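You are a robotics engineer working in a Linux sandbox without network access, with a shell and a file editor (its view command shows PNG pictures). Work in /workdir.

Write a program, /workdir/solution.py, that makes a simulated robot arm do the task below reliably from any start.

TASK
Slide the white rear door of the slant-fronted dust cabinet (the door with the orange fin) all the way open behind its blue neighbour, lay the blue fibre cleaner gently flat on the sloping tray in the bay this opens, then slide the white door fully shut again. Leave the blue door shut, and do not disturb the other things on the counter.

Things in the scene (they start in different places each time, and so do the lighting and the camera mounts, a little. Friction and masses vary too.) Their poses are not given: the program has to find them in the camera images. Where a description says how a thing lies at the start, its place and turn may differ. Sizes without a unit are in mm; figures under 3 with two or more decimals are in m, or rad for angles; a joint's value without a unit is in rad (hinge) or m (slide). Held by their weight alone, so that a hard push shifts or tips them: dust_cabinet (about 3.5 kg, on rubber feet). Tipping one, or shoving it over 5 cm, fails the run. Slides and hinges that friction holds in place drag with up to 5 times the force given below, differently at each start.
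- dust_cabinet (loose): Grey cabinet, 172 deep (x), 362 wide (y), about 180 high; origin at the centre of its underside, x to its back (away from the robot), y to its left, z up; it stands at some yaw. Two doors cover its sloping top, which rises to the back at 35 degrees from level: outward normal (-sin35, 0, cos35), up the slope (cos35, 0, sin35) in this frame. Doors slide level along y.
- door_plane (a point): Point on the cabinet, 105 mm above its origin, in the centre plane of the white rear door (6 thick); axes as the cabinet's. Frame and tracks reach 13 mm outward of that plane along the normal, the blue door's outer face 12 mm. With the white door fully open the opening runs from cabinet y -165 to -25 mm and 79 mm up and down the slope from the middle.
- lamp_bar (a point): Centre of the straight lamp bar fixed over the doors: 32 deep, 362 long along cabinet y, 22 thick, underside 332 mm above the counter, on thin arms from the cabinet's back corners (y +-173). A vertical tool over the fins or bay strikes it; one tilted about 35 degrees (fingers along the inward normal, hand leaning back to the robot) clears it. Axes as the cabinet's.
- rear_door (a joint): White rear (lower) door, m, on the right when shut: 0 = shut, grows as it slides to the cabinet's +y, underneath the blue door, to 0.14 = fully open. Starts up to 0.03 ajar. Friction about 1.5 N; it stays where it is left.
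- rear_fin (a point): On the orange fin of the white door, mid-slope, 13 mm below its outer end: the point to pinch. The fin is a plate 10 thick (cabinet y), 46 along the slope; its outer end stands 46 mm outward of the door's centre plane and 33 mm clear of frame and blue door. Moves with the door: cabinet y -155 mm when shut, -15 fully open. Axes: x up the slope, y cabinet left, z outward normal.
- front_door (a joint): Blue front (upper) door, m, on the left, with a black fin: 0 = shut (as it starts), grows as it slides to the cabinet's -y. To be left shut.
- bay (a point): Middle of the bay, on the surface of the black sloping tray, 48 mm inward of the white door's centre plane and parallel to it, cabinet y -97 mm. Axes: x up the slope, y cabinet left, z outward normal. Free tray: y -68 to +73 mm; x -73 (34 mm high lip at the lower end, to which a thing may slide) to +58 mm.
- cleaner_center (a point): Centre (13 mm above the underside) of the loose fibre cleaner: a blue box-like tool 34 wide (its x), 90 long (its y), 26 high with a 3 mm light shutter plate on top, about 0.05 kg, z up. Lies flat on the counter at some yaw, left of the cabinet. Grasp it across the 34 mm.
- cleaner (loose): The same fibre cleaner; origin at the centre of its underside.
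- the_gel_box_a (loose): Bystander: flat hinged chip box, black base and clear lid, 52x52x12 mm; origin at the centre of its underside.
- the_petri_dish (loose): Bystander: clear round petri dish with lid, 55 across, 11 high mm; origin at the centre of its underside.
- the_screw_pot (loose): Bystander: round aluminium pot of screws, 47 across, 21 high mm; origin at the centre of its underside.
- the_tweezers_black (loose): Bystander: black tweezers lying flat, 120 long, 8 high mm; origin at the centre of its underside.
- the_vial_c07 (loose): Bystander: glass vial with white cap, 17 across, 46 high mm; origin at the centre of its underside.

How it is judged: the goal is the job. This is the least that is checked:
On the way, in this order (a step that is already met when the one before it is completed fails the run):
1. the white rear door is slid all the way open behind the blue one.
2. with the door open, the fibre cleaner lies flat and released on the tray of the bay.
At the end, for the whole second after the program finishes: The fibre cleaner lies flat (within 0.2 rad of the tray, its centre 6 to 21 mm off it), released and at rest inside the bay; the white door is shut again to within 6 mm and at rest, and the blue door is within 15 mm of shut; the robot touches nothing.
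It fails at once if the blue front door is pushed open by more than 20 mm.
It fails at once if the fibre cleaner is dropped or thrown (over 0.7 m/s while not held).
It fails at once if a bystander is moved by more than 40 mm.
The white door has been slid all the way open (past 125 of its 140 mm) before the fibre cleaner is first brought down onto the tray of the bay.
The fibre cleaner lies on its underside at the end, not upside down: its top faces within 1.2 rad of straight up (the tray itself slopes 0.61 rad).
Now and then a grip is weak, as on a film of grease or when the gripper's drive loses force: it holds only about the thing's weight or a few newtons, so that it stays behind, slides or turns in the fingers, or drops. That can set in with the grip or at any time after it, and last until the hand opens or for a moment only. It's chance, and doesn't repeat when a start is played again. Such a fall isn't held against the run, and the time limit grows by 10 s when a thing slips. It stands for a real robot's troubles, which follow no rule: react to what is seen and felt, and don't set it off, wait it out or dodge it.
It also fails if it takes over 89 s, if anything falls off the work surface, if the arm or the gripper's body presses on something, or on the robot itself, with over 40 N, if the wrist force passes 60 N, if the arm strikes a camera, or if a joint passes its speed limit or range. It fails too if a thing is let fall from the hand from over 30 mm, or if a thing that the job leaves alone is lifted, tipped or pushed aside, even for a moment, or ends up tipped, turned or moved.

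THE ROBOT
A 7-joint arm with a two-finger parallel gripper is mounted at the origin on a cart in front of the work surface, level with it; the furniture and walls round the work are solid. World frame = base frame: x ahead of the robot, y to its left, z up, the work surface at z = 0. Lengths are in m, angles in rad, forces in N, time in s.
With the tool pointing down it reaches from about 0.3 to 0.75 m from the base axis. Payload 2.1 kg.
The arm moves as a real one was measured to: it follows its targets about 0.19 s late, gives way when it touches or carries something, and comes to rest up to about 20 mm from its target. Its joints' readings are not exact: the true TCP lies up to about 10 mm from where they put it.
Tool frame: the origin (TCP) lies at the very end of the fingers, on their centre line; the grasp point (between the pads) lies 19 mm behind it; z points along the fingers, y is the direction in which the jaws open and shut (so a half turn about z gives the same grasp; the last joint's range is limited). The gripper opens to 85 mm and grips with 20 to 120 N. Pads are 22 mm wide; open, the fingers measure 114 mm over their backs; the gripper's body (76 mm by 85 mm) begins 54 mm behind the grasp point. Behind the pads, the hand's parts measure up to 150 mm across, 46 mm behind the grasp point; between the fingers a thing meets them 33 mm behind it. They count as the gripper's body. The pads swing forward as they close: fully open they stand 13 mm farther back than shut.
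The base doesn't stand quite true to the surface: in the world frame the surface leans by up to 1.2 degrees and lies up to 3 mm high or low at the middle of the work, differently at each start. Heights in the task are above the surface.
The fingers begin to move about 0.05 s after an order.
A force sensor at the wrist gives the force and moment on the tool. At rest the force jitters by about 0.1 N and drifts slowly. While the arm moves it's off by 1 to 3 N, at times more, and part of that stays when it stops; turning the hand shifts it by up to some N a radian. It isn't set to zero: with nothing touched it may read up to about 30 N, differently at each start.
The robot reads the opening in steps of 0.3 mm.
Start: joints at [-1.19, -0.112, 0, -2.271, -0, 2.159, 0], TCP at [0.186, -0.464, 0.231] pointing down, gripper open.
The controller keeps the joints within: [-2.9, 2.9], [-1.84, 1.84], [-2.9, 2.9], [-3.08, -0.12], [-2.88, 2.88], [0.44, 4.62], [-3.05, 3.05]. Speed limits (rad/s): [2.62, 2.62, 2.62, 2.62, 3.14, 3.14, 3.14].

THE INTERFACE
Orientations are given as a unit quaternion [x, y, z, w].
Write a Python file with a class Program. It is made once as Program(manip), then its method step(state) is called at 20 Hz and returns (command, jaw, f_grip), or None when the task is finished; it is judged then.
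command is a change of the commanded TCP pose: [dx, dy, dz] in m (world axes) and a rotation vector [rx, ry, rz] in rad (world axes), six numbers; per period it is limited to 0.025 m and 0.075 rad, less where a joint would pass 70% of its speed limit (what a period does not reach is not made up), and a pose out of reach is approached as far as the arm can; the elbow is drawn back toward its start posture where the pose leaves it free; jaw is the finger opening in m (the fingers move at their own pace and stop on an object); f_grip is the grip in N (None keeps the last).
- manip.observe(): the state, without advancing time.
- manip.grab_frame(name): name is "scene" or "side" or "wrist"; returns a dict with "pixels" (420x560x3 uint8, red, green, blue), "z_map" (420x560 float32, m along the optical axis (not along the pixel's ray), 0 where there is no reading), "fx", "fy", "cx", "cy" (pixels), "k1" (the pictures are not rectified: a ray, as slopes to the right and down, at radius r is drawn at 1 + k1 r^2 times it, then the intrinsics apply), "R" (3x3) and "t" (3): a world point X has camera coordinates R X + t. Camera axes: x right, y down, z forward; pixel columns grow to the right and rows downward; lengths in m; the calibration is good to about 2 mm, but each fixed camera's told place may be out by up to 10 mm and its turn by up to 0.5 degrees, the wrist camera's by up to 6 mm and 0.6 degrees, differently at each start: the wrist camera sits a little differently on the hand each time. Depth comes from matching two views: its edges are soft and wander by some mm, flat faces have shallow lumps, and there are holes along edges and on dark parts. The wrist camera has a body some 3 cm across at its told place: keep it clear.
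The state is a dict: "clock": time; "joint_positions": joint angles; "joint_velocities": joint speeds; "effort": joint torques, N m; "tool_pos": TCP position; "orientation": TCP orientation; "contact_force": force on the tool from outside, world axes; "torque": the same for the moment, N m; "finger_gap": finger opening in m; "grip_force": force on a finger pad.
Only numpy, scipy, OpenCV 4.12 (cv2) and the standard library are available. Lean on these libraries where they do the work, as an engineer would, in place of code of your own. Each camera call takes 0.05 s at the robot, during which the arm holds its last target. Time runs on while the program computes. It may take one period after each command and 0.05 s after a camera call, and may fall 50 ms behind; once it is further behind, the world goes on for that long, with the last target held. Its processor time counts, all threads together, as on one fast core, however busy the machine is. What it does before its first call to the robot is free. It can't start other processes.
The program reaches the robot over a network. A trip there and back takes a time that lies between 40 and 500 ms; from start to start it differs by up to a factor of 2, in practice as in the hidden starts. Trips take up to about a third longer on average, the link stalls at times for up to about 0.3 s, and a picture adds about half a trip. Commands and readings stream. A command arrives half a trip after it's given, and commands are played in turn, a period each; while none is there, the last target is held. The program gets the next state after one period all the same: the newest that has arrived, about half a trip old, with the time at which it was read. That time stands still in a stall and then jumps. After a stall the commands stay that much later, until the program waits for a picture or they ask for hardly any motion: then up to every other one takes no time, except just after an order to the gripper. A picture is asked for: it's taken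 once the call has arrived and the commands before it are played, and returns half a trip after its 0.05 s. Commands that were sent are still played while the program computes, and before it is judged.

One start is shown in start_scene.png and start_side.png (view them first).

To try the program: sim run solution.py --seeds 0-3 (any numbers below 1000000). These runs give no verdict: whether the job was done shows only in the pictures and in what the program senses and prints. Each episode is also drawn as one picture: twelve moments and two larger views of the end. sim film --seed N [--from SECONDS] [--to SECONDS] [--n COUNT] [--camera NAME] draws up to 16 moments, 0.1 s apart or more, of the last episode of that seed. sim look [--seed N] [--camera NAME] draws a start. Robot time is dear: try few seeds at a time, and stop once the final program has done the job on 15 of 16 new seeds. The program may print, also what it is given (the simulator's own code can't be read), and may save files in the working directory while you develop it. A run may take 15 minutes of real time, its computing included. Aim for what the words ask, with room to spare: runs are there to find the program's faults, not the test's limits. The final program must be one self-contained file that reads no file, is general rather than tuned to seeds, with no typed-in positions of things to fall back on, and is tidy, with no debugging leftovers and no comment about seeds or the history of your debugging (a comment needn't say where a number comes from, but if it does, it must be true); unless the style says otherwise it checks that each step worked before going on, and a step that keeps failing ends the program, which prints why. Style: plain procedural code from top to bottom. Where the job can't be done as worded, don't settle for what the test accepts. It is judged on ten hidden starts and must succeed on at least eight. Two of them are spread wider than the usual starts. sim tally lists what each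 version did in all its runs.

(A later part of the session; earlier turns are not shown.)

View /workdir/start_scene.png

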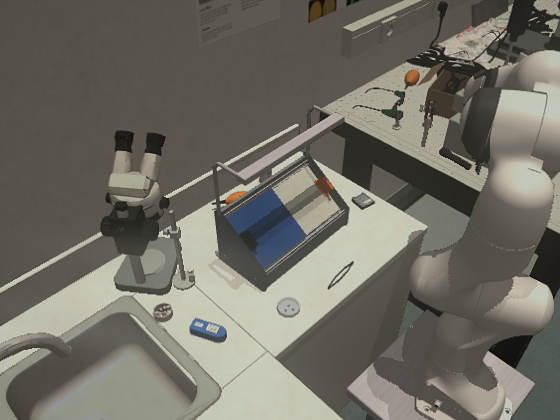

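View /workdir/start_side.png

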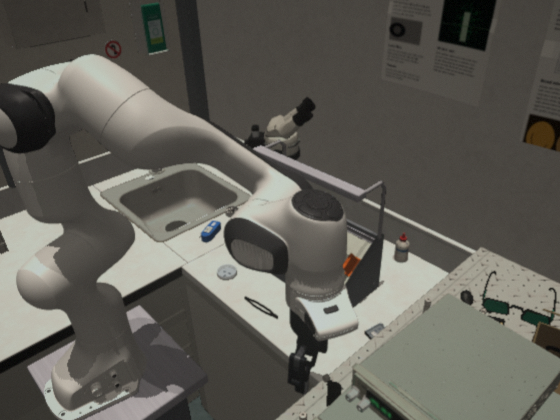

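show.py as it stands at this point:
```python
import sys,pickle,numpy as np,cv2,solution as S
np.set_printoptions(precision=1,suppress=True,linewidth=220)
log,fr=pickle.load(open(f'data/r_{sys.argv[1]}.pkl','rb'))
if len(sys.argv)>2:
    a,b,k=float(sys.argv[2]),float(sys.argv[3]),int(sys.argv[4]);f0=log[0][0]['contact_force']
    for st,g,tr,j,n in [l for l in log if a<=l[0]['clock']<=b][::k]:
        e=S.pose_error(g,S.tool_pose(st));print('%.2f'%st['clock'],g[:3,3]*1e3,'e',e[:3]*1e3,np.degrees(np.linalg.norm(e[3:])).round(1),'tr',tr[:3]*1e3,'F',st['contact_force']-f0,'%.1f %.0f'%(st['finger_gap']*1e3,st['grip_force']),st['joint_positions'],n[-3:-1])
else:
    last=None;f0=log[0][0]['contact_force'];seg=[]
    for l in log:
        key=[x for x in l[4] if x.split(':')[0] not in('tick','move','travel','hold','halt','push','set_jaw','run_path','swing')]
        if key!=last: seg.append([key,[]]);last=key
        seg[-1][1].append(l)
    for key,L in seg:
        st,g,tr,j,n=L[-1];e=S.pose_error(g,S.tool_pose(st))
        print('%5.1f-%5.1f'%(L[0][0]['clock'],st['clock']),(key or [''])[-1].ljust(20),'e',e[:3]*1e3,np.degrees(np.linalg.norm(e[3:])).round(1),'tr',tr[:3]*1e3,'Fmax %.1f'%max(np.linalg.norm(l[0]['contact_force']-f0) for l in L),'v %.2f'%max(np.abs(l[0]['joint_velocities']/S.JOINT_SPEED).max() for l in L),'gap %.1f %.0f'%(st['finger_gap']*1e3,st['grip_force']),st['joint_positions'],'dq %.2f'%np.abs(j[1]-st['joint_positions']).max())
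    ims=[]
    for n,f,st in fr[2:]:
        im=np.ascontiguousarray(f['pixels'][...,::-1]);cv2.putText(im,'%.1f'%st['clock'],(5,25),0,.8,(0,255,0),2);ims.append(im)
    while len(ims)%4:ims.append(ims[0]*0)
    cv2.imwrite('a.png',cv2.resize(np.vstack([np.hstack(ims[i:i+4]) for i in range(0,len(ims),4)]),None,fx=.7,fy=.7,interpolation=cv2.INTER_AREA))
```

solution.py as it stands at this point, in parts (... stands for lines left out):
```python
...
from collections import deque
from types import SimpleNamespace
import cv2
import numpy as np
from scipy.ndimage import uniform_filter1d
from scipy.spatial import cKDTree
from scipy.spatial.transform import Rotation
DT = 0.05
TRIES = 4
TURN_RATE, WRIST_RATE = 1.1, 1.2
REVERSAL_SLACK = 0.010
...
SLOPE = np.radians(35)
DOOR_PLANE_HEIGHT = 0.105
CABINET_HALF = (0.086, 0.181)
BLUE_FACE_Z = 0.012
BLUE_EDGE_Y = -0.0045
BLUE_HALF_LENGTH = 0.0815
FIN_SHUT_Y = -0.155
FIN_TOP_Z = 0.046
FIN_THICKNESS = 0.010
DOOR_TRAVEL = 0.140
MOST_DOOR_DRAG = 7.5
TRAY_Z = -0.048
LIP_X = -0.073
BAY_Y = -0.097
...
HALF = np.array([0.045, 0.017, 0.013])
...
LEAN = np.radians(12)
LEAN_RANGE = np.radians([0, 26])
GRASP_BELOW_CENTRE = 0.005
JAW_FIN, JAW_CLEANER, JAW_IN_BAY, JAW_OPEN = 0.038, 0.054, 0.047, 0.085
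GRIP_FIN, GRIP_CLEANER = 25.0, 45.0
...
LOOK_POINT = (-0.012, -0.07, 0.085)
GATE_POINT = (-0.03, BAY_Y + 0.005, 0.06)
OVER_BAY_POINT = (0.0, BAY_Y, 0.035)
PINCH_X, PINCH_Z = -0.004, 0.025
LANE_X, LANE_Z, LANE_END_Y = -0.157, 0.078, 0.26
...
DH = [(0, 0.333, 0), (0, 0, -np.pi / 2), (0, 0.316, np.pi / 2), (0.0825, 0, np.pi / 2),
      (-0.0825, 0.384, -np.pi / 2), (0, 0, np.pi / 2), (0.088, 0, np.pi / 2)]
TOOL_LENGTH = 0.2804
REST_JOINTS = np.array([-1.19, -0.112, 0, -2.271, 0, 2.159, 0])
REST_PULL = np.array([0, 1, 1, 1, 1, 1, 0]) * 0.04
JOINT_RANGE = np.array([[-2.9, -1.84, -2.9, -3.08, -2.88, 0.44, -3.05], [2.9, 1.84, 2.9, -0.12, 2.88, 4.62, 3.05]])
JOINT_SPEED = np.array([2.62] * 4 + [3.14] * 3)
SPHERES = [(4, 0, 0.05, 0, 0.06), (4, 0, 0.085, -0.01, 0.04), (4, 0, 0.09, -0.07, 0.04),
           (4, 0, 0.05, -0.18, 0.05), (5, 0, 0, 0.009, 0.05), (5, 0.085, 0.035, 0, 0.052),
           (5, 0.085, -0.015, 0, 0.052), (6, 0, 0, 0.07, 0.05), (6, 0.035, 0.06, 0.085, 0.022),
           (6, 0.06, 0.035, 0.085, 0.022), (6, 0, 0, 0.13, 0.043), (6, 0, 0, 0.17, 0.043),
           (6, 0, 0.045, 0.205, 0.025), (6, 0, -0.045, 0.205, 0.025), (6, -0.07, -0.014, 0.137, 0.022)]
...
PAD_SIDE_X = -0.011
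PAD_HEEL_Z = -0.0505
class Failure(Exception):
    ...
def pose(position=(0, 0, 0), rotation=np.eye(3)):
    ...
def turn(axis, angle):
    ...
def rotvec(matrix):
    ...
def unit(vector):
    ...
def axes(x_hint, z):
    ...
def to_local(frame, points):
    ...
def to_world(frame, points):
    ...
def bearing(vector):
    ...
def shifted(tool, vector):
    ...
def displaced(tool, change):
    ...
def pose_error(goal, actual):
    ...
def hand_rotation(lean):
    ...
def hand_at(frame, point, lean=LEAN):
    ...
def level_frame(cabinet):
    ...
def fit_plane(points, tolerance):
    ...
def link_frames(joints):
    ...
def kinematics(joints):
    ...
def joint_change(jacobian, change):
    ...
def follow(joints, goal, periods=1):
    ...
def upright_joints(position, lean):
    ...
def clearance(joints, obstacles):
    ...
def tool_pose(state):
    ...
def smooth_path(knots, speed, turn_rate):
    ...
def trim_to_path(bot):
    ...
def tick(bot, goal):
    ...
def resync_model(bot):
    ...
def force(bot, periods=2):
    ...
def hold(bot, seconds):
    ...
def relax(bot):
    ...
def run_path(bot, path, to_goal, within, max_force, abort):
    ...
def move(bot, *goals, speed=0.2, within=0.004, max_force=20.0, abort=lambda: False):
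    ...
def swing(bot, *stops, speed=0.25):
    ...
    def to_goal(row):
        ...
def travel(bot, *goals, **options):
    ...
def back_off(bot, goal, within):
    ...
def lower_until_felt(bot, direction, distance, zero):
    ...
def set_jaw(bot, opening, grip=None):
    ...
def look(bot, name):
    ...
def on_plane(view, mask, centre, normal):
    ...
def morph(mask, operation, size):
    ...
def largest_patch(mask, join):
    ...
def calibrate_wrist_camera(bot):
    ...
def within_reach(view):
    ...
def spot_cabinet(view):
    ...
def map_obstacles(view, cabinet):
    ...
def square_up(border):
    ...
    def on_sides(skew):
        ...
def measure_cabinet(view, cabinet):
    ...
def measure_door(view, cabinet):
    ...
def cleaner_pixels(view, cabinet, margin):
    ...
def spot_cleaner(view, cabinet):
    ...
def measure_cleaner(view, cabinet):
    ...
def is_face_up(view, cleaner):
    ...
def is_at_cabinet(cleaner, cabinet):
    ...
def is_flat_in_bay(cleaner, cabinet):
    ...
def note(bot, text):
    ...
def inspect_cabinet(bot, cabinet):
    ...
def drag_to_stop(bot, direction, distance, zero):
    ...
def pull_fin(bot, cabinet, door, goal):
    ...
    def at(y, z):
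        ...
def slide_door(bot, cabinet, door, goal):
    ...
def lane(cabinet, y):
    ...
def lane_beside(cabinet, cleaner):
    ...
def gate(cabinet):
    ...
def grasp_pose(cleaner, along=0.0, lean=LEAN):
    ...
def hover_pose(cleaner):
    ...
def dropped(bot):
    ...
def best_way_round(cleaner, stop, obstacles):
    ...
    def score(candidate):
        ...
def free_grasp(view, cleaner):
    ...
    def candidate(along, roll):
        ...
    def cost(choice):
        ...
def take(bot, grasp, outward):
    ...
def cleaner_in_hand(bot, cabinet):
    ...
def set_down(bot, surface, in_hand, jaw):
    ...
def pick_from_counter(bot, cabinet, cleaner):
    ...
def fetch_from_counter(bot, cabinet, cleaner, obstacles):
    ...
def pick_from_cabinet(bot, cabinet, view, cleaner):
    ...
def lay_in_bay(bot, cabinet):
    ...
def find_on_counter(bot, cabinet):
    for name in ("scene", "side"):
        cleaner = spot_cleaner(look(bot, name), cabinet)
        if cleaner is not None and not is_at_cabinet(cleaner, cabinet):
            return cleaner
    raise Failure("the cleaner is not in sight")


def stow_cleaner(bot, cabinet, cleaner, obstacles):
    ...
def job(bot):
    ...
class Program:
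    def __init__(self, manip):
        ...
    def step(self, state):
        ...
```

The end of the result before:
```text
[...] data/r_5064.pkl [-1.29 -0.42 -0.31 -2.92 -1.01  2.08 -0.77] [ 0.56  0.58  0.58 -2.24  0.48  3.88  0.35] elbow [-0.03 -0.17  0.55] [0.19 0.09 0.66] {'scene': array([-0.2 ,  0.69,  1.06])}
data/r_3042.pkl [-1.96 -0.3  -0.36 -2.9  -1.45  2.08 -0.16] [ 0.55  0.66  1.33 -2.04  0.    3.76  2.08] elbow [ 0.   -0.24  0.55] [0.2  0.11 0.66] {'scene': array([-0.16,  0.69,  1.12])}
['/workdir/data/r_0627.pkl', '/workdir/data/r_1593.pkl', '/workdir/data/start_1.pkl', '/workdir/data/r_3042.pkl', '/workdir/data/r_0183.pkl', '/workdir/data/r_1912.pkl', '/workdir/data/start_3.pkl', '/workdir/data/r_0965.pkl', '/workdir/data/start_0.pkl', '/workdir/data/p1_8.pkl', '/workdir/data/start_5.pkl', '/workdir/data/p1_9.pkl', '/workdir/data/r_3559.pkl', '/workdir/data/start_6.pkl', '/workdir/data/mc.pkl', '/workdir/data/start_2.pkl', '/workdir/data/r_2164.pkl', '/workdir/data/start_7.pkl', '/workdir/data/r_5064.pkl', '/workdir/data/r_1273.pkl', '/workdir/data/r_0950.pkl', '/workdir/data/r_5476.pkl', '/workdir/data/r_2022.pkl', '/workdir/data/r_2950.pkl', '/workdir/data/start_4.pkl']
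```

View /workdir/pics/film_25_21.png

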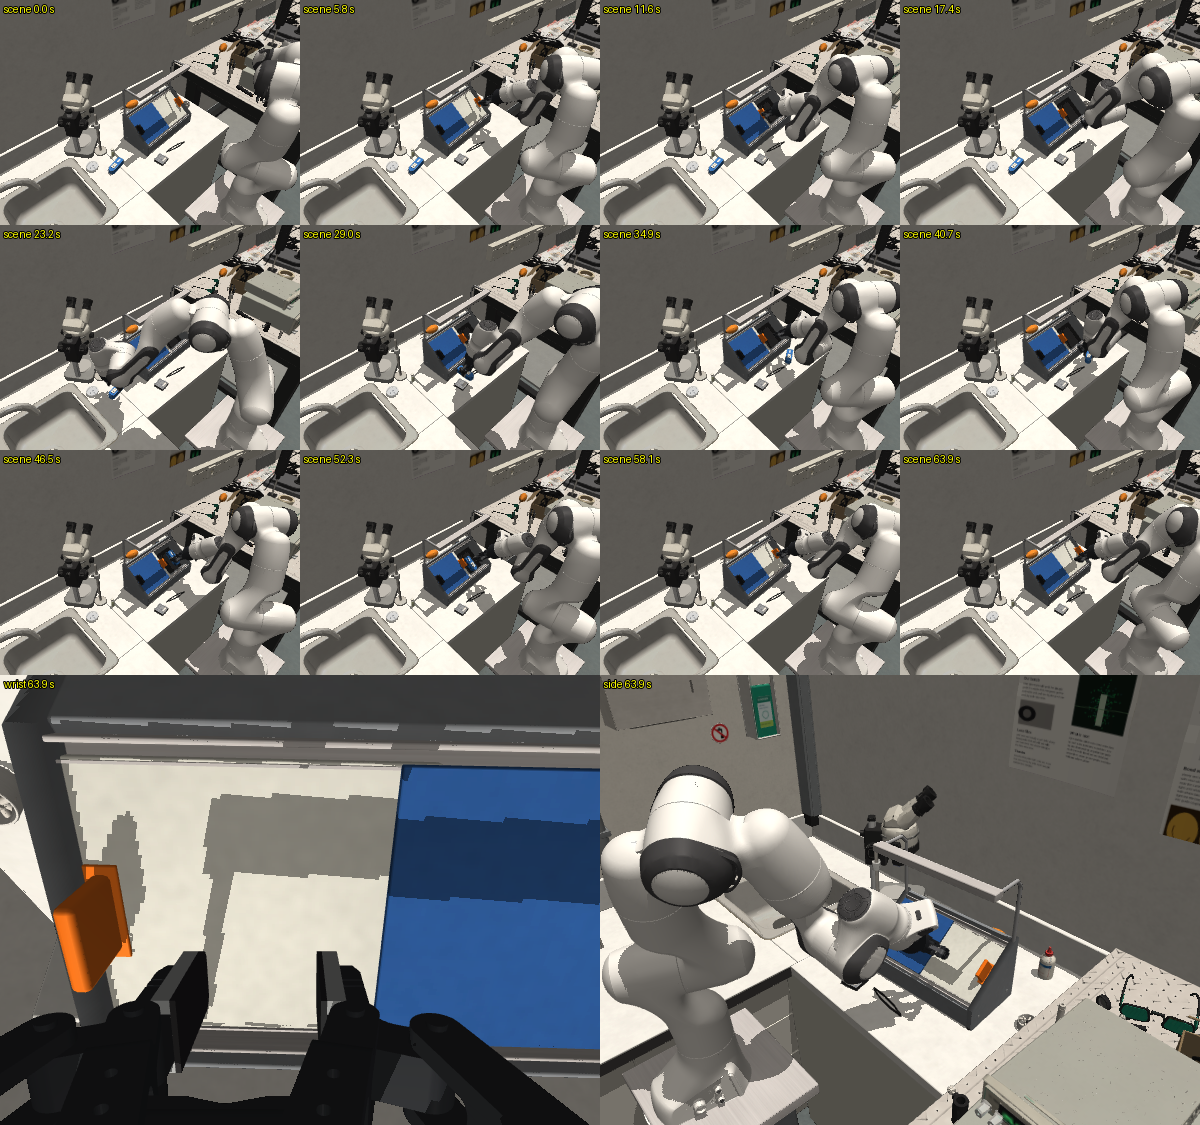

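```bash
cd /workdir && cat solution.py tail.py > inj_D.py && cat >> inj_D.py <<'EOF'
_Q=Program
class Program(_Q):
    n=0;m=0;k=0;j=0
    def step(s,st):
        c=_Q.step(s,st)
        if c is None: return c
        names=' '.join(s.log[-1][4]);g=s.bot.goal[:3,3]
        s.k+='drag_to_stop' in names
        s.j+='lay_in_bay' in names
        if s.m==0 and s.k>25: s.m=1;print('INJECT fin',st['clock'])
        if 0<s.m<8: s.m+=1;return c[0],0.026,c[2]
        if s.n==0 and s.bot.jaw==0 and s.j>0: s.n=1;print('INJECT',st['clock'],g)
        if 0<s.n<8: s.n+=1;return c[0],0.04,c[2]
        return c
EOF
sim run inj_D.py --seeds 23
```

```text
seed 23: ran (41.66 s, 0.63 s of it while the program computed)
  peaks (forces smoothed over 0.04 s; joint_speed as a share of its limit): {'wrist_N': 8.29, 'joint_speed': 0.5}
  printed:
      4.6 s  white door at 15.5 mm
    INJECT fin 8.675
     12.0 s  white door at 93.3 mm
     21.3 s  white door at 141.2 mm
     31.3 s  cleaner lifted; it sits -0.8 mm and 0.00 rad off in the hand
    INJECT 34.6417 [ 0.54508089 -0.14428788  0.14466003]
     36.9 s  the cleaner does not lie in the bay
     40.2 s  stopped: the cleaner lies on its side or back
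    log 6125
seed 23 drawn, picture: /workdir/pics/film_26_23.png
1 run
```

```bash
cd /workdir && python3 show.py 6125 | tail -8; sim film --seed 23 --from 34.5 --to 36 --n 12 --camera side
```

View /workdir/a.png

```text
 29.3- 29.7 take:689             e [-1.9 -2.4 -0.4] 0.4 tr [ 6.6  9.1 -3.4] Fmax 1.8 v 0.04 gap 33.1 45 [ 0.3  0.3  0.2 -2.6  0.3  3.  -0.8] dq 0.11
 29.8- 30.9 back_off:333         e [-2.9 -3.7 13.1] 1.1 tr [-6.   0.4 -3.4] Fmax 2.6 v 0.12 gap 33.1 45 [ 0.2  0.1  0.2 -2.6  0.3  2.9 -0.8] dq 0.10
 31.0- 34.6 fetch_from_counter:769 e [32.2 -8.5  8.4] 8.9 tr [-1.8  7.7 -0.3] Fmax 3.7 v 0.39 gap 33.1 45 [-0.   0.  -0.2 -2.8  0.   3.5 -0. ] dq 0.24
 34.6- 35.6 lay_in_bay:788       e [6.9 3.7 2.2] 1.3 tr [ 2.1  2.  -1.5] Fmax 2.0 v 0.35 gap 0.0 0 [-0.3  0.3 -0.1 -2.6 -0.4  3.7  0.2] dq 0.09
 35.6- 36.5 inspect_cabinet:559  e [-14.    1.1   5.2] 1.6 tr [ 0.1 -1.7  2.4] Fmax 2.7 v 0.16 gap 47.0 0 [-0.3  0.1 -0.  -2.7 -0.3  3.7  0.2] dq 0.07
 36.6- 38.7 fetch_from_counter:767 e [-19.8 -12.1  -6.4] 7.6 tr [-2.8  3.7  5.7] Fmax 3.4 v 0.39 gap 47.0 0 [-0.3  0.  -0.  -2.8 -0.   3.1  0. ] dq 0.23
 38.7- 39.7 pick_from_counter:740 e [2.2 2.8 0.6] 4.1 tr [0.4 3.4 5.1] Fmax 2.3 v 0.48 gap 84.9 0 [-0.2 -0.  -0.1 -2.7  0.3  2.9 -0.6] dq 0.08
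 39.7- 39.7                      e [ 2.2  3.4 -0.5] 2.6 tr [0.4 3.4 5.1] Fmax 0.5 v 0.16 gap 84.9 0 [-0.2 -0.  -0.1 -2.7  0.3  2.9 -0.6] dq 0.04
picture: /workdir/pics/part_1_23.png
```

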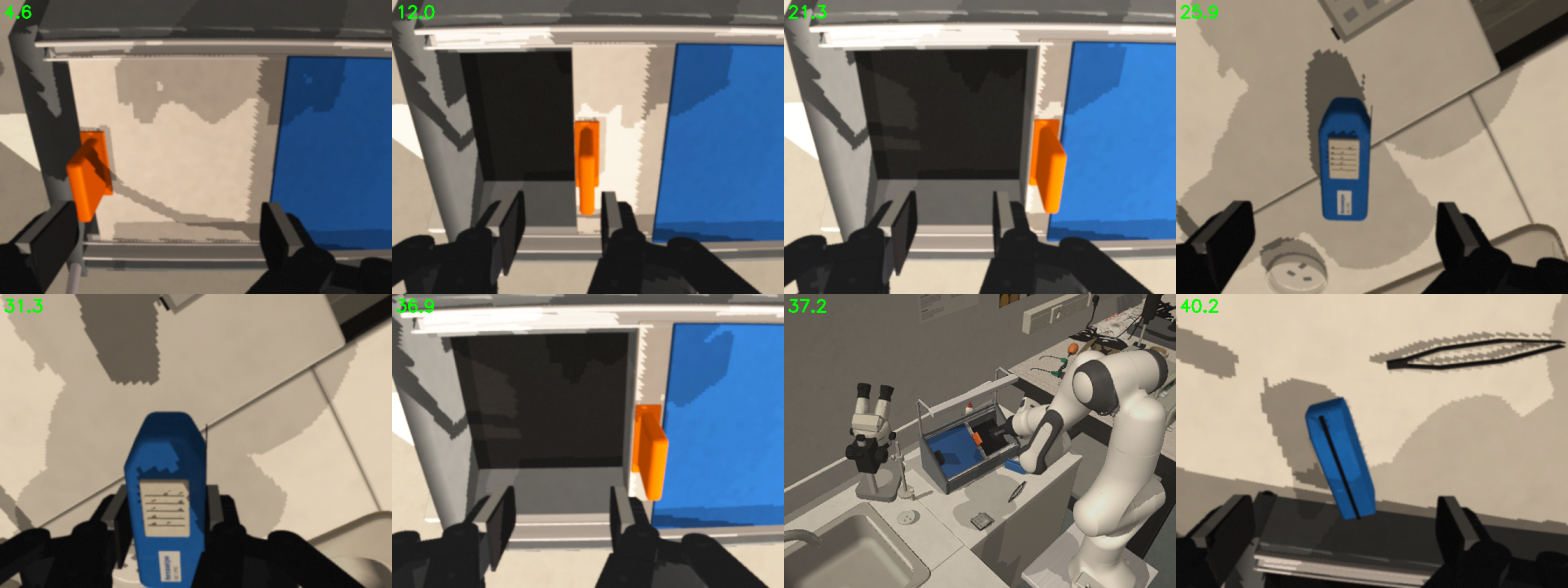

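```bash
cd /workdir && sed -e 's/s.k>25/s.k>1e9/' -e 's/s.j>0/s.j>5/' inj_D.py > inj_E.py && sim run inj_E.py --seeds 24
```

```text
seed 24: ran (34.02 s, 0.29 s of it while the program computed)
  peaks (forces smoothed over 0.04 s; joint_speed as a share of its limit): {'wrist_N': 8.72, 'joint_speed': 0.51}
  printed:
      4.6 s  white door at 4.6 mm
     14.0 s  white door at 140.8 mm
     25.4 s  cleaner lifted; it sits -0.4 mm and 0.01 rad off in the hand
    INJECT 29.8667 [ 0.54899368 -0.17661034  0.13668388]
     32.2 s  the cleaner does not lie in the bay
     32.7 s  stopped: the cleaner is not in sight
    log 0752
seed 24 drawn, picture: /workdir/pics/film_27_24.png
1 run
```

```bash
cd /workdir && python3 show.py 0752 | tail -5
```

View /workdir/a.png

View /workdir/pics/film_27_24.png

```text
 23.6- 24.9 back_off:333         e [-3.3 -3.9 12.5] 1.6 tr [-8.5  1.6 -5. ] Fmax 3.8 v 0.11 gap 33.1 46 [ 0.3  0.1  0.2 -2.5  0.4  2.7 -1.7] dq 0.13
 24.9- 29.6 fetch_from_counter:769 e [22.4 -2.7 13.2] 8.2 tr [ 2.6  2.7 -3.1] Fmax 3.0 v 0.40 gap 33.1 46 [-0.2  0.1 -0.2 -2.8  0.   3.6 -0. ] dq 0.21
 29.6- 30.7 lay_in_bay:788       e [ 3.2  7.6 -1.4] 1.6 tr [ 4.  -0.7 -1. ] Fmax 2.3 v 0.48 gap 0.8 0 [-0.6  0.3  0.  -2.5 -0.8  3.8  0.3] dq 0.11
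 30.8- 31.8 inspect_cabinet:559  e [-11.1   4.3   3.8] 0.6 tr [-0.1 -2.5 -2.3] Fmax 1.8 v 0.16 gap 47.0 0 [-0.7  0.2  0.1 -2.7 -0.8  3.7  0.3] dq 0.06
 31.9- 31.9                      e [-10.    4.4   3.6] 0.5 tr [-0.1 -2.5 -2.3] Fmax 0.2 v 0.02 gap 47.0 0 [-0.7  0.2  0.1 -2.7 -0.8  3.7  0.3] dq 0.06
```

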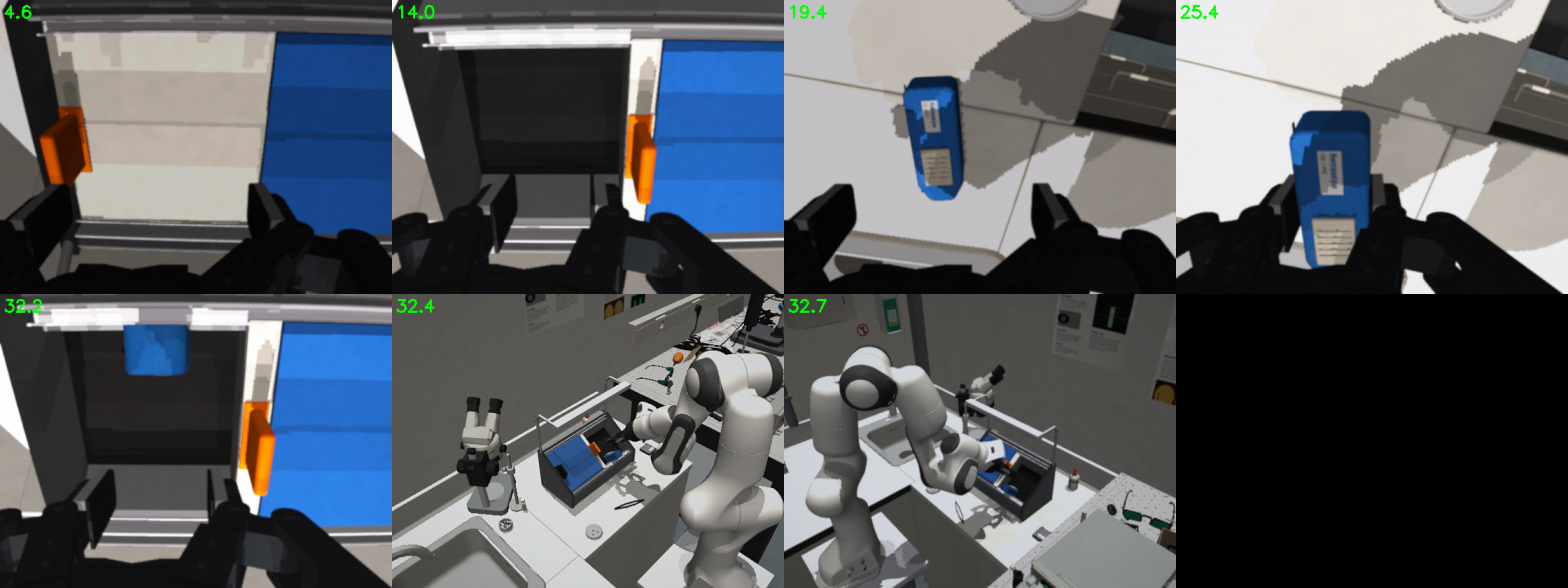

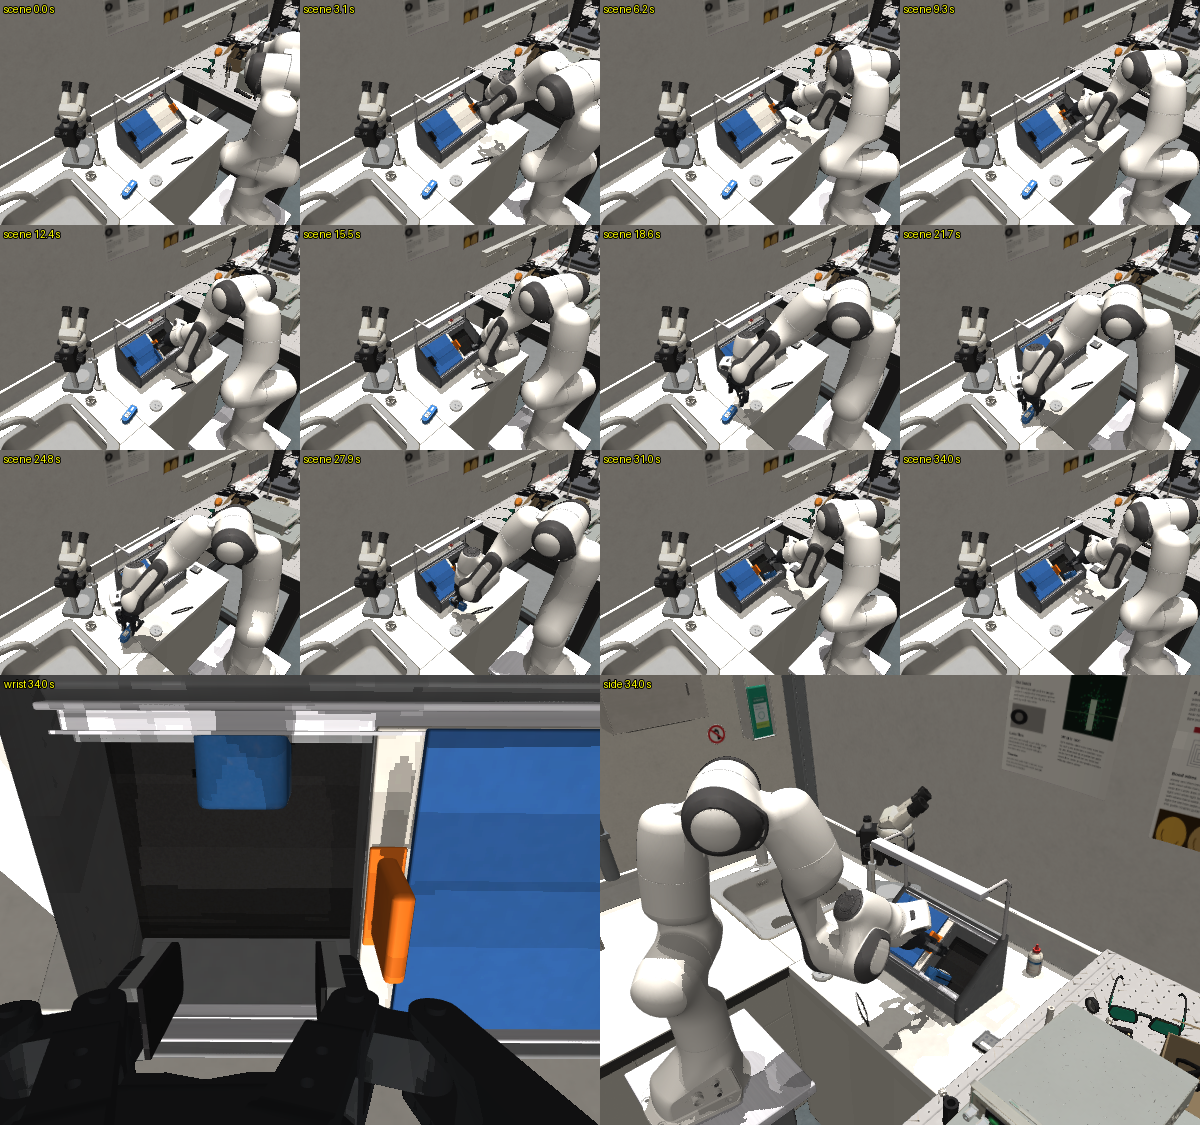

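```bash
cd /workdir && cat > v3.py <<'E'
import sys,pickle,numpy as np,cv2,solution as S
from types import SimpleNamespace as N
log,fr=pickle.load(open(f'data/r_{sys.argv[1]}.pkl','rb'))
class M:
    def grab_frame(s,n): return s.f[1]
    def observe(s): return s.f[2]
m=M();m.f=fr[0];p=S.Program(m);bot=p.bot
S.calibrate_wrist_camera(bot);m.f=fr[1];sc=S.look(bot,'scene');cab=S.spot_cabinet(sc)
m.f=fr[2];cab=S.measure_cabinet(S.look(bot,'wrist'),cab)
im=np.full((800,1600,3),255,np.uint8)
m.f=fr[int(sys.argv[2])];v=S.look(bot,'wrist');cab=S.measure_cabinet(v,cab)
for i,k in enumerate(sys.argv[2:]):
    m.f=fr[int(k)];v=S.look(bot,m.f[0]);P=S.to_local(cab,v.points[v.valid]);b=v.blue[v.valid]
    for (x,y,z),bb in zip(P,b):
        if -.14<y<-.05 and abs(x)<.13 and abs(z)<.1: cv2.circle(im,(int(800+x*5000),int(400-z*5000)),1 if i==0 else 3,[(255,0,0),(0,160,0),(0,0,255)][i] if bb else (150,150,150),-1)
for x in range(-120,130,20): cv2.putText(im,str(x),(800+x*5,790),0,.5,(0,0,0))
for z in range(-60,80,20): cv2.putText(im,str(z),(5,400-z*5),0,.5,(0,0,0))
cv2.imwrite('b.png',im)
E
python3 v3.py 0752 6 7 8; sim film --seed 24 --from 30 --to 31.2 --n 12 --camera wrist
```

View /workdir/b.png

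```text
picture: /workdir/pics/part_2_24.png
```

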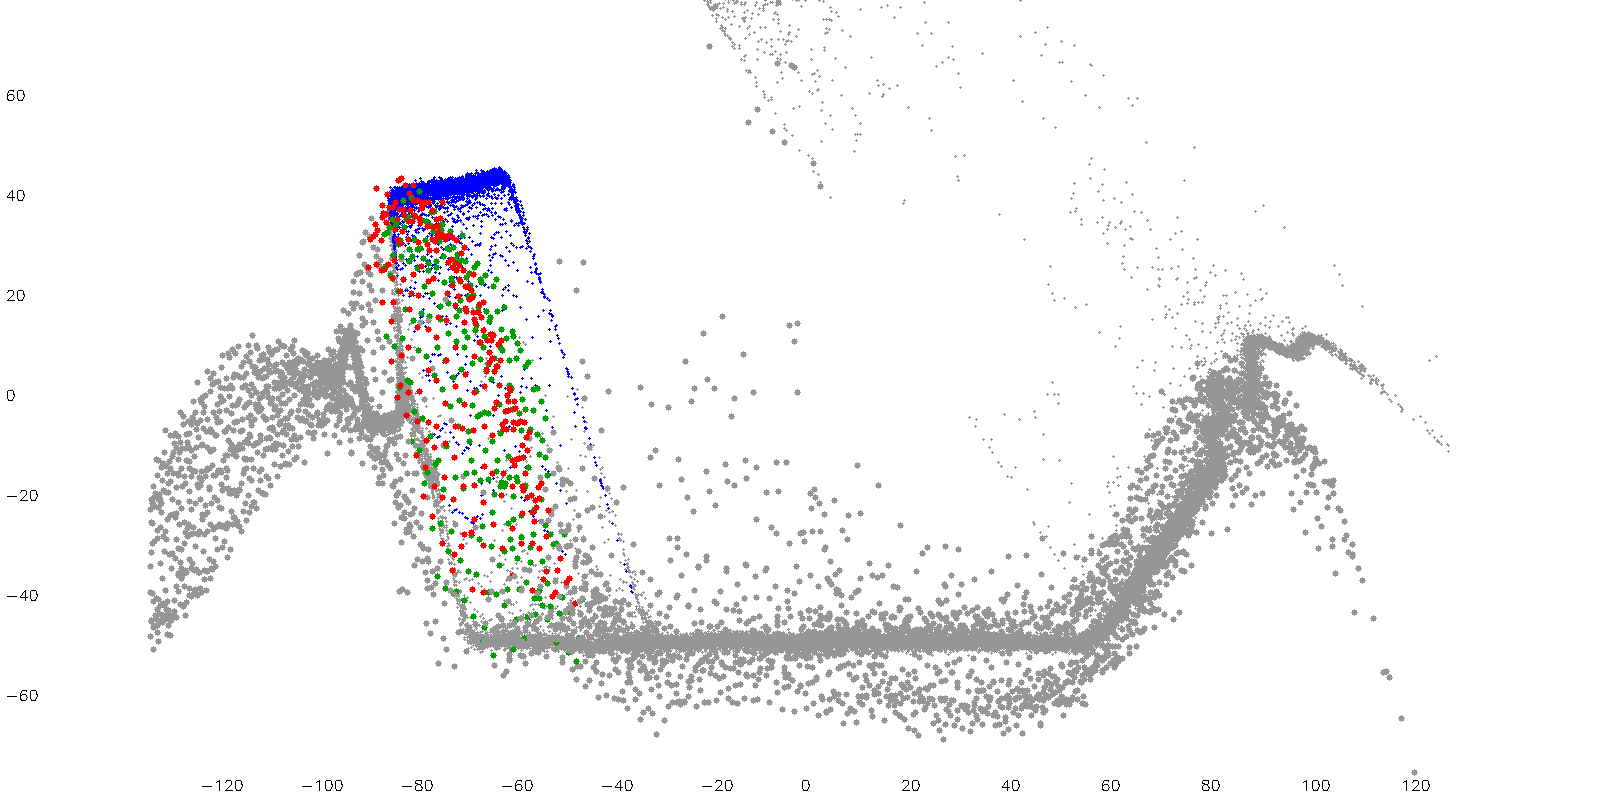

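```bash
cd /workdir && sed -i 's/raise Failure("the cleaner is not in sight")/raise Failure("no camera sees the cleaner lying where it can be picked up")/' solution.py && python3 - <<'E'
import ast,re
s=open('solution.py').read();t=ast.parse(s)
names=[n.name for n in t.body if isinstance(n,(ast.FunctionDef,ast.ClassDef))]+[x.id for n in t.body if isinstance(n,ast.Assign) for tt in n.targets for x in ast.walk(tt) if isinstance(x,ast.Name)]+[a.asname or a.name for n in t.body if isinstance(n,(ast.Import,ast.ImportFrom)) for a in n.names]
print('unused',[n for n in names if len(re.findall(r'\b'+n+r'\b',s))<2],'longest',max(map(len,s.splitlines())))
E
md5sum solution.py; sim run solution.py --seeds 100-103
```

```text
unused ['Program'] longest 121
ff7b4eb6d1382e278e9d8459f6059e78  solution.py
seed 100: ran (46.31 s, 0.34 s of it while the program computed)
  peaks (forces smoothed over 0.04 s; joint_speed as a share of its limit): {'wrist_N': 12.74, 'joint_speed': 0.5}
  printed:
      4.8 s  white door at 15.8 mm
     13.8 s  white door at 140.0 mm
     23.0 s  cleaner lifted; it sits 1.0 mm and -0.00 rad off in the hand
     30.8 s  cleaner touched down -0.0 mm above its place
     33.9 s  cleaner lies in the bay at [-27.4 -94.3 -35.3] mm
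     44.9 s  white door at 0.8 mm
     44.9 s  done
seed 101: ran (50.22 s, 0.48 s of it while the program computed)
  peaks (forces smoothed over 0.04 s; joint_speed as a share of its limit): {'wrist_N': 11.9, 'joint_speed': 0.51}
  printed:
      6.2 s  white door at 27.4 mm
     16.4 s  white door at 140.8 mm
     27.1 s  cleaner lifted; it sits 0.5 mm and 0.01 rad off in the hand
     36.1 s  cleaner touched down 0.2 mm above its place
     38.8 s  cleaner lies in the bay at [-27.4 -95.2 -35.2] mm
     48.8 s  white door at 0.3 mm
     48.8 s  done
seed 102: ran (48.43 s, 0.53 s of it while the program computed)
  peaks (forces smoothed over 0.04 s; joint_speed as a share of its limit): {'wrist_N': 11.9, 'joint_speed': 0.51}
  printed:
      4.9 s  white door at 4.6 mm
     15.8 s  white door at 140.9 mm
     25.3 s  cleaner lifted; it sits -0.7 mm and -0.00 rad off in the hand
     33.7 s  cleaner touched down 0.1 mm above its place
     36.7 s  cleaner lies in the bay at [-27.3 -95.2 -35.4] mm
     47.1 s  white door at 0.5 mm
     47.1 s  done
seed 103: ran (50.23 s, 0.45 s of it while the program computed)
  peaks (forces smoothed over 0.04 s; joint_speed as a share of its limit): {'wrist_N': 13.29, 'joint_speed': 0.58}
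  printed:
      5.3 s  white door at 21.0 mm
     15.4 s  white door at 140.5 mm
     25.8 s  cleaner lifted; it sits -0.1 mm and -0.01 rad off in the hand
     34.6 s  cleaner touched down -0.1 mm above its place
     37.6 s  cleaner lies in the bay at [-27.5 -95.5 -35. ] mm
     48.8 s  white door at 1.0 mm
     48.8 s  done
seed 100 drawn, picture: /workdir/pics/film_31_100.png
seed 101 drawn, picture: /workdir/pics/film_31_101.png
seed 102 drawn, picture: /workdir/pics/film_31_102.png
seed 103 drawn, picture: /workdir/pics/film_31_103.png
4 run
```

View /workdir/pics/film_31_103.png

```bash
cd /workdir && sim run solution.py --seeds 104-107
```

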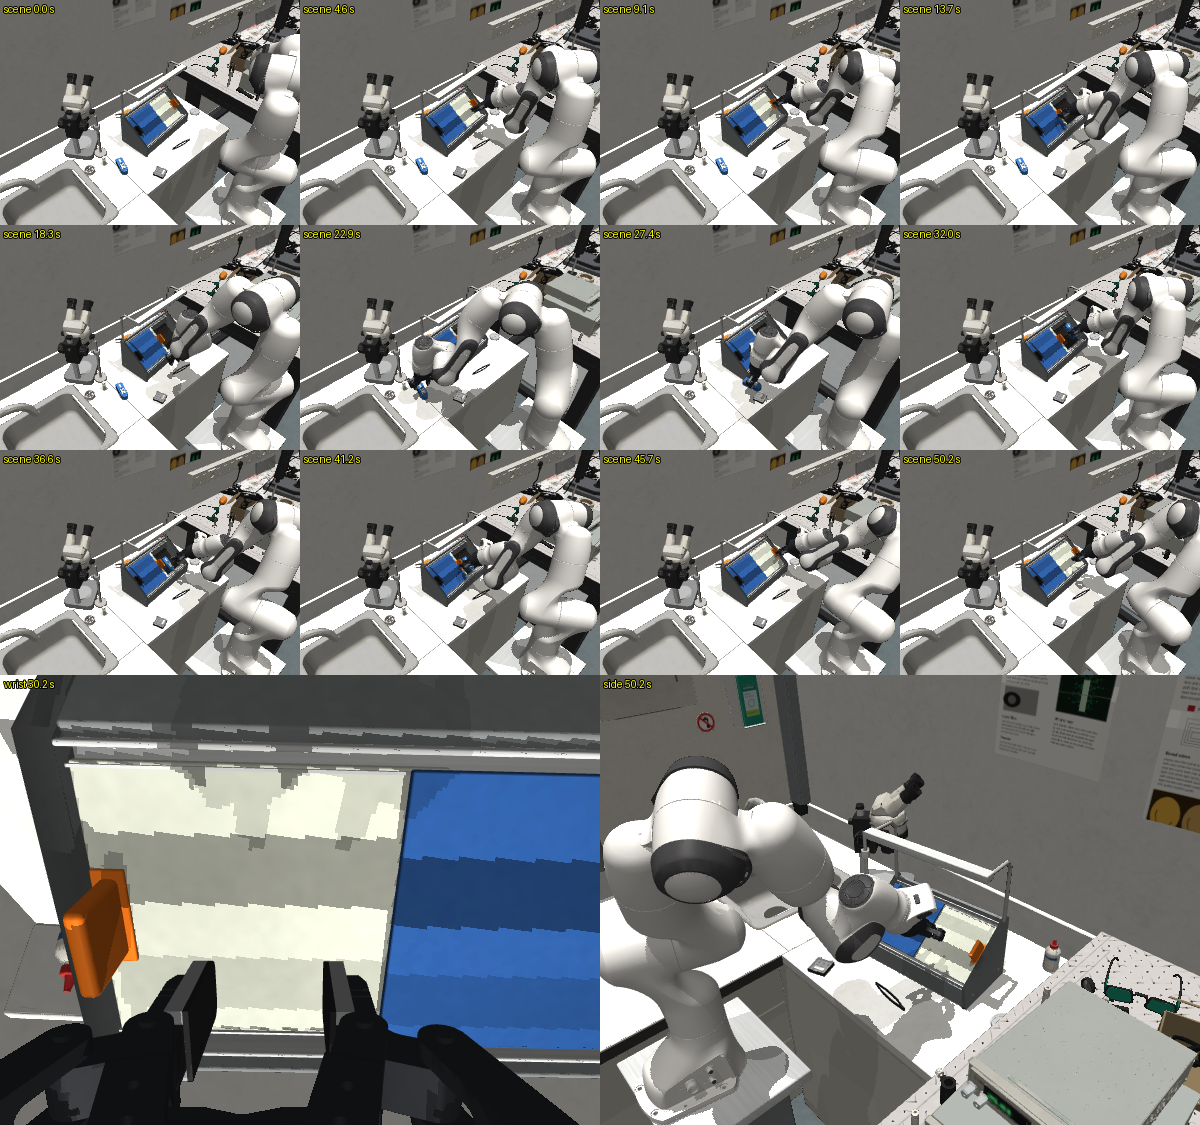

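```text
seed 104: ran (53.38 s, 0.4 s of it while the program computed)
  peaks (forces smoothed over 0.04 s; joint_speed as a share of its limit): {'wrist_N': 14.91, 'joint_speed': 0.55}
  printed:
      5.2 s  white door at 13.8 mm
     14.9 s  white door at 141.1 mm
     27.1 s  cleaner lifted; it sits 0.6 mm and -0.01 rad off in the hand
     37.2 s  cleaner touched down 0.2 mm above its place
     40.3 s  cleaner lies in the bay at [-27.6 -93.7 -35.3] mm
     52.0 s  white door at 0.3 mm
     52.0 s  done
seed 105: ran (44.67 s, 0.35 s of it while the program computed)
  peaks (forces smoothed over 0.04 s; joint_speed as a share of its limit): {'wrist_N': 10.36, 'joint_speed': 0.49}
  printed:
      4.6 s  white door at 8.0 mm
     14.2 s  white door at 141.2 mm
     23.5 s  cleaner lifted; it sits 2.0 mm and 0.01 rad off in the hand
     31.0 s  cleaner touched down -0.3 mm above its place
     33.8 s  cleaner lies in the bay at [-27.4 -95.7 -34.9] mm
     43.3 s  white door at 1.4 mm
     43.3 s  done
seed 106: ran (49.5 s, 0.54 s of it while the program computed)
  peaks (forces smoothed over 0.04 s; joint_speed as a share of its limit): {'wrist_N': 13.59, 'joint_speed': 0.52}
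  printed:
      5.2 s  white door at 7.7 mm
     14.6 s  white door at 140.6 mm
     24.7 s  cleaner lifted; it sits -0.7 mm and -0.00 rad off in the hand
     33.8 s  cleaner touched down 0.1 mm above its place
     36.9 s  cleaner lies in the bay at [-27.7 -96.2 -35.3] mm
     48.1 s  white door at 0.4 mm
     48.1 s  done
seed 107: ran (49.5 s, 0.55 s of it while the program computed)
  peaks (forces smoothed over 0.04 s; joint_speed as a share of its limit): {'wrist_N': 14.19, 'joint_speed': 0.51}
  printed:
      5.7 s  white door at 12.9 mm
     15.0 s  white door at 140.6 mm
     24.9 s  cleaner lifted; it sits 1.7 mm and 0.00 rad off in the hand
     32.8 s  cleaner touched down 0.7 mm above its place
     36.1 s  cleaner lies in the bay at [-27.2 -96.  -35.2] mm
     48.0 s  white door at -0.6 mm
     48.0 s  done
seed 104 drawn, picture: /workdir/pics/film_35_104.png
seed 105 drawn, picture: /workdir/pics/film_35_105.png
seed 106 drawn, picture: /workdir/pics/film_35_106.png
seed 107 drawn, picture: /workdir/pics/film_35_107.png
4 run
```

```bash
cd /workdir && sim run solution.py --seeds 108-111
```

```text
seed 108: ran (48.74 s, 0.42 s of it while the program computed)
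  peaks (forces smoothed over 0.04 s; joint_speed as a share of its limit): {'wrist_N': 12.01, 'joint_speed': 0.5}
  printed:
      5.5 s  white door at 28.1 mm
     14.4 s  white door at 140.8 mm
     25.6 s  cleaner lifted; it sits 0.7 mm and -0.00 rad off in the hand
     34.3 s  cleaner touched down -0.2 mm above its place
     37.2 s  cleaner lies in the bay at [-26.9 -94.4 -35. ] mm
     47.4 s  white door at 0.2 mm
     47.4 s  done
seed 109: ran (48.88 s, 0.45 s of it while the program computed)
  peaks (forces smoothed over 0.04 s; joint_speed as a share of its limit): {'wrist_N': 13.98, 'joint_speed': 0.43}
  printed:
      6.4 s  white door at 29.5 mm
     16.3 s  white door at 141.4 mm
     25.5 s  cleaner lifted; it sits 2.0 mm and 0.00 rad off in the hand
     32.8 s  cleaner touched down 0.1 mm above its place
     36.1 s  cleaner lies in the bay at [-27.5 -94.6 -34.9] mm
     47.5 s  white door at 1.0 mm
     47.5 s  done
seed 110: ran (47.25 s, 0.64 s of it while the program computed)
  peaks (forces smoothed over 0.04 s; joint_speed as a share of its limit): {'wrist_N': 13.64, 'joint_speed': 0.48}
  printed:
      4.8 s  white door at 16.6 mm
     14.5 s  white door at 140.7 mm
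     23.8 s  cleaner lifted; it sits 2.2 mm and -0.00 rad off in the hand
     31.6 s  cleaner touched down 0.6 mm above its place
     34.6 s  cleaner lies in the bay at [-27.6 -95.6 -35.4] mm
     45.8 s  white door at -0.4 mm
     45.8 s  done
seed 111: ran (46.43 s, 0.47 s of it while the program computed)
  peaks (forces smoothed over 0.04 s; joint_speed as a share of its limit): {'wrist_N': 12.12, 'joint_speed': 0.5}
  printed:
      4.8 s  white door at 12.4 mm
     13.6 s  white door at 140.6 mm
     23.7 s  cleaner lifted; it sits 0.8 mm and -0.00 rad off in the hand
     31.9 s  cleaner touched down -0.2 mm above its place
     34.8 s  cleaner lies in the bay at [-28.  -95.  -35.2] mm
     45.1 s  white door at 0.8 mm
     45.1 s  done
seed 108 drawn, picture: /workdir/pics/film_39_108.png
seed 109 drawn, picture: /workdir/pics/film_39_109.png
seed 110 drawn, picture: /workdir/pics/film_39_110.png
seed 111 drawn, picture: /workdir/pics/film_39_111.png
4 run
```

```bash
cd /workdir && sim run solution.py --seeds 112-115; sim tally; md5sum solution.py
```

```text
seed 112: ran (48.78 s, 0.61 s of it while the program computed)
  peaks (forces smoothed over 0.04 s; joint_speed as a share of its limit): {'wrist_N': 12.06, 'joint_speed': 0.5}
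  printed:
      4.7 s  white door at 25.2 mm
     14.0 s  white door at 140.9 mm
     24.8 s  cleaner lifted; it sits 0.9 mm and -0.01 rad off in the hand
     33.4 s  cleaner touched down -0.1 mm above its place
     36.3 s  cleaner lies in the bay at [-27.7 -94.6 -35.3] mm
     47.3 s  white door at 1.8 mm
     47.3 s  done
seed 113: ran (52.35 s, 0.74 s of it while the program computed)
  peaks (forces smoothed over 0.04 s; joint_speed as a share of its limit): {'wrist_N': 13.53, 'joint_speed': 0.51}
  printed:
      5.2 s  white door at 4.2 mm
     17.2 s  white door at 140.6 mm
     27.3 s  cleaner lifted; it sits 0.3 mm and -0.01 rad off in the hand
     36.3 s  cleaner touched down 0.4 mm above its place
     39.7 s  cleaner lies in the bay at [-18.  -93.6 -35.3] mm
     50.9 s  white door at 0.2 mm
     50.9 s  done
seed 114: ran (50.14 s, 0.66 s of it while the program computed)
  peaks (forces smoothed over 0.04 s; joint_speed as a share of its limit): {'wrist_N': 11.48, 'joint_speed': 0.51}
  printed:
      5.8 s  white door at 23.8 mm
     14.8 s  white door at 141.1 mm
     25.8 s  cleaner lifted; it sits 0.6 mm and 0.01 rad off in the hand
     35.3 s  cleaner touched down 0.0 mm above its place
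     38.3 s  cleaner lies in the bay at [-27.5 -93.9 -35.1] mm
     48.7 s  white door at 0.3 mm
     48.7 s  done
seed 115: ran (48.18 s, 0.62 s of it while the program computed)
  peaks (forces smoothed over 0.04 s; joint_speed as a share of its limit): {'wrist_N': 10.98, 'joint_speed': 0.51}
  printed:
      5.9 s  white door at 11.6 mm
     14.9 s  white door at 140.9 mm
     25.3 s  cleaner lifted; it sits 0.1 mm and 0.00 rad off in the hand
     34.0 s  cleaner touched down 0.1 mm above its place
     36.7 s  cleaner lies in the bay at [-28.  -95.2 -35.1] mm
     46.7 s  white door at 0.3 mm
     46.7 s  done
seed 112 drawn, picture: /workdir/pics/film_43_112.png
seed 113 drawn, picture: /workdir/pics/film_43_113.png
seed 114 drawn, picture: /workdir/pics/film_43_114.png
seed 115 drawn, picture: /workdir/pics/film_43_115.png
4 run
version 1, probe0.py: 8 runs, on seeds 0-7; peak wrist force 0 N, highest fall 0 mm, largest shift of a thing to be left alone 0 mm
version 2, probe1.py: 2 runs, on seeds 1,3; peak wrist force 1 N, highest fall 0 mm, largest shift of a thing to be left alone 0 mm
version 3, dev.py: 1 runs, on seeds 1; peak wrist force 12 N, highest fall 0 mm, largest shift of a thing to be left alone 0 mm
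version 4, dev.py: 4 runs, on seeds 2-5; peak wrist force 13 N, highest fall 0 mm, largest shift of a thing to be left alone 0 mm
version 5, dev.py: 6 runs, on seeds 10-15; peak wrist force 15 N, highest fall 0 mm, largest shift of a thing to be left alone 0 mm
version 6, inj_C.py: 1 runs, on seeds 22; peak wrist force 12 N, highest fall 31 mm, largest shift of a thing to be left alone 0 mm
version 7, inj_B.py: 1 runs, on seeds 21; peak wrist force 14 N, highest fall 20 mm, largest shift of a thing to be left alone 0 mm
version 8, inj_A.py: 1 runs, on seeds 20; peak wrist force 12 N, highest fall 38 mm, largest shift of a thing to be left alone 0 mm
version 9, inj_B.py: 1 runs, on seeds 21; peak wrist force 12 N, highest fall 20 mm, largest shift of a thing to be left alone 0 mm
version 10, inj_D.py: 1 runs, on seeds 23; peak wrist force 8 N, highest fall 35 mm, largest shift of a thing to be left alone 0 mm
version 11, inj_E.py: 1 runs, on seeds 24; peak wrist force 9 N, highest fall 21 mm, largest shift of a thing to be left alone 0 mm
version 12, solution.py as it stands: 16 runs, on seeds 100-115; peak wrist force 15 N, highest fall 0 mm, largest shift of a thing to be left alone 0 mm
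ff7b4eb6d1382e278e9d8459f6059e78  solution.py
```

```bash
cd /workdir && python3 - <<'E'
import cv2,glob,numpy as np
T=[]
for s in range(100,116):
    im=cv2.imread(glob.glob(f'pics/film_*_{s}.png')[0])
    a=cv2.resize(im[450:675,0:300][30:180,80:280],(240,180));b=cv2.resize(im[675:,0:600],(240,180),interpolation=cv2.INTER_AREA)
    t=np.hstack([a,b]);cv2.putText(t,str(s),(3,18),0,.6,(0,255,0),2);T.append(t)
cv2.imwrite('sheet.png',np.vstack([np.hstack(T[i:i+4]) for i in range(0,16,4)]))
E
```

View /workdir/sheet.png

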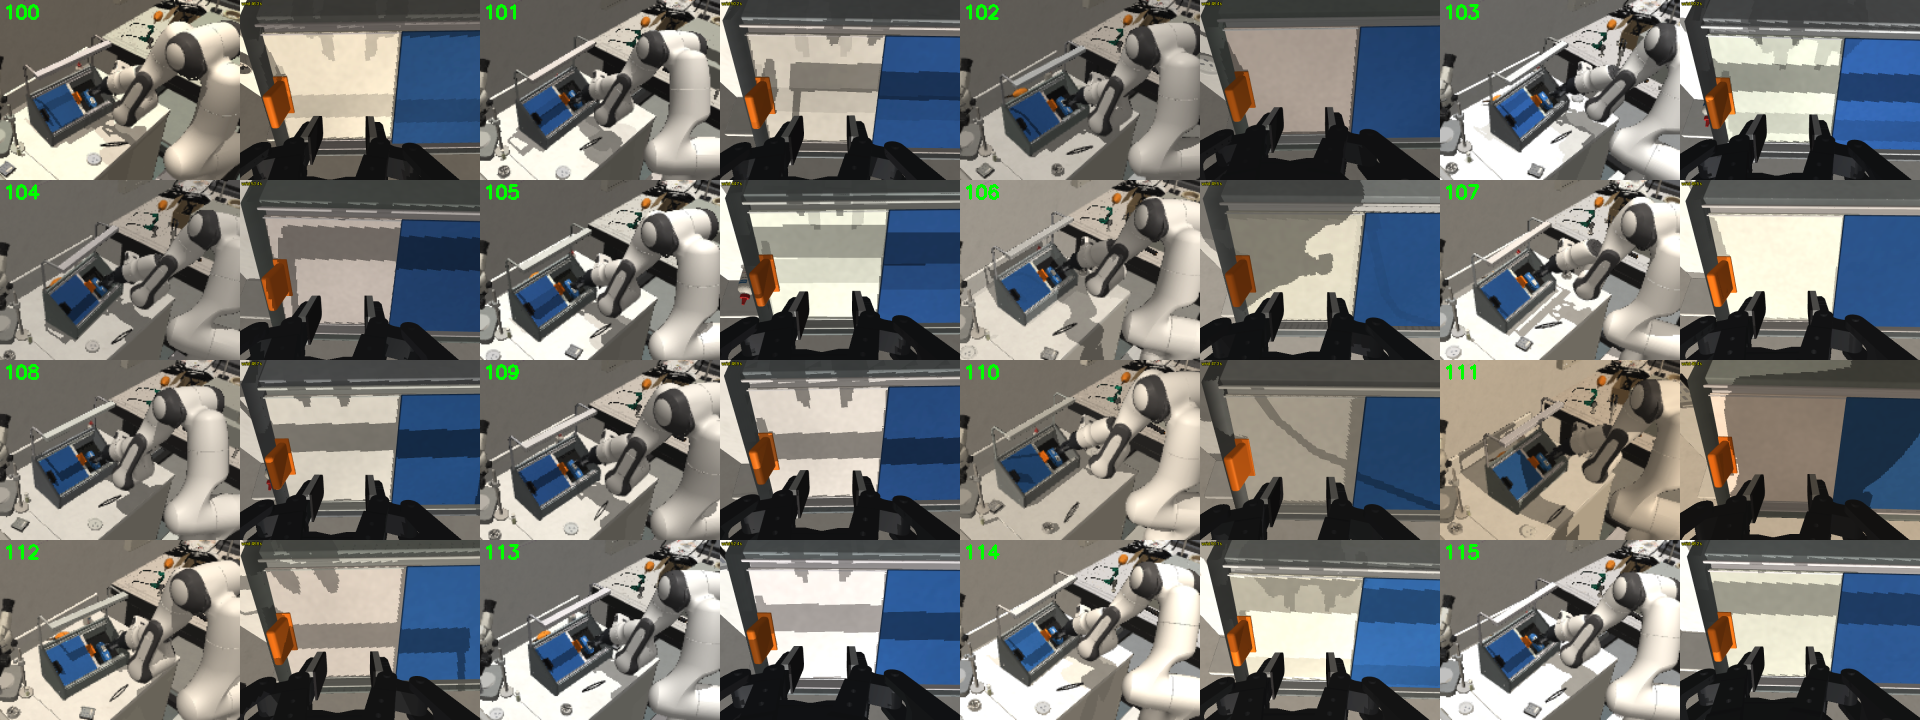

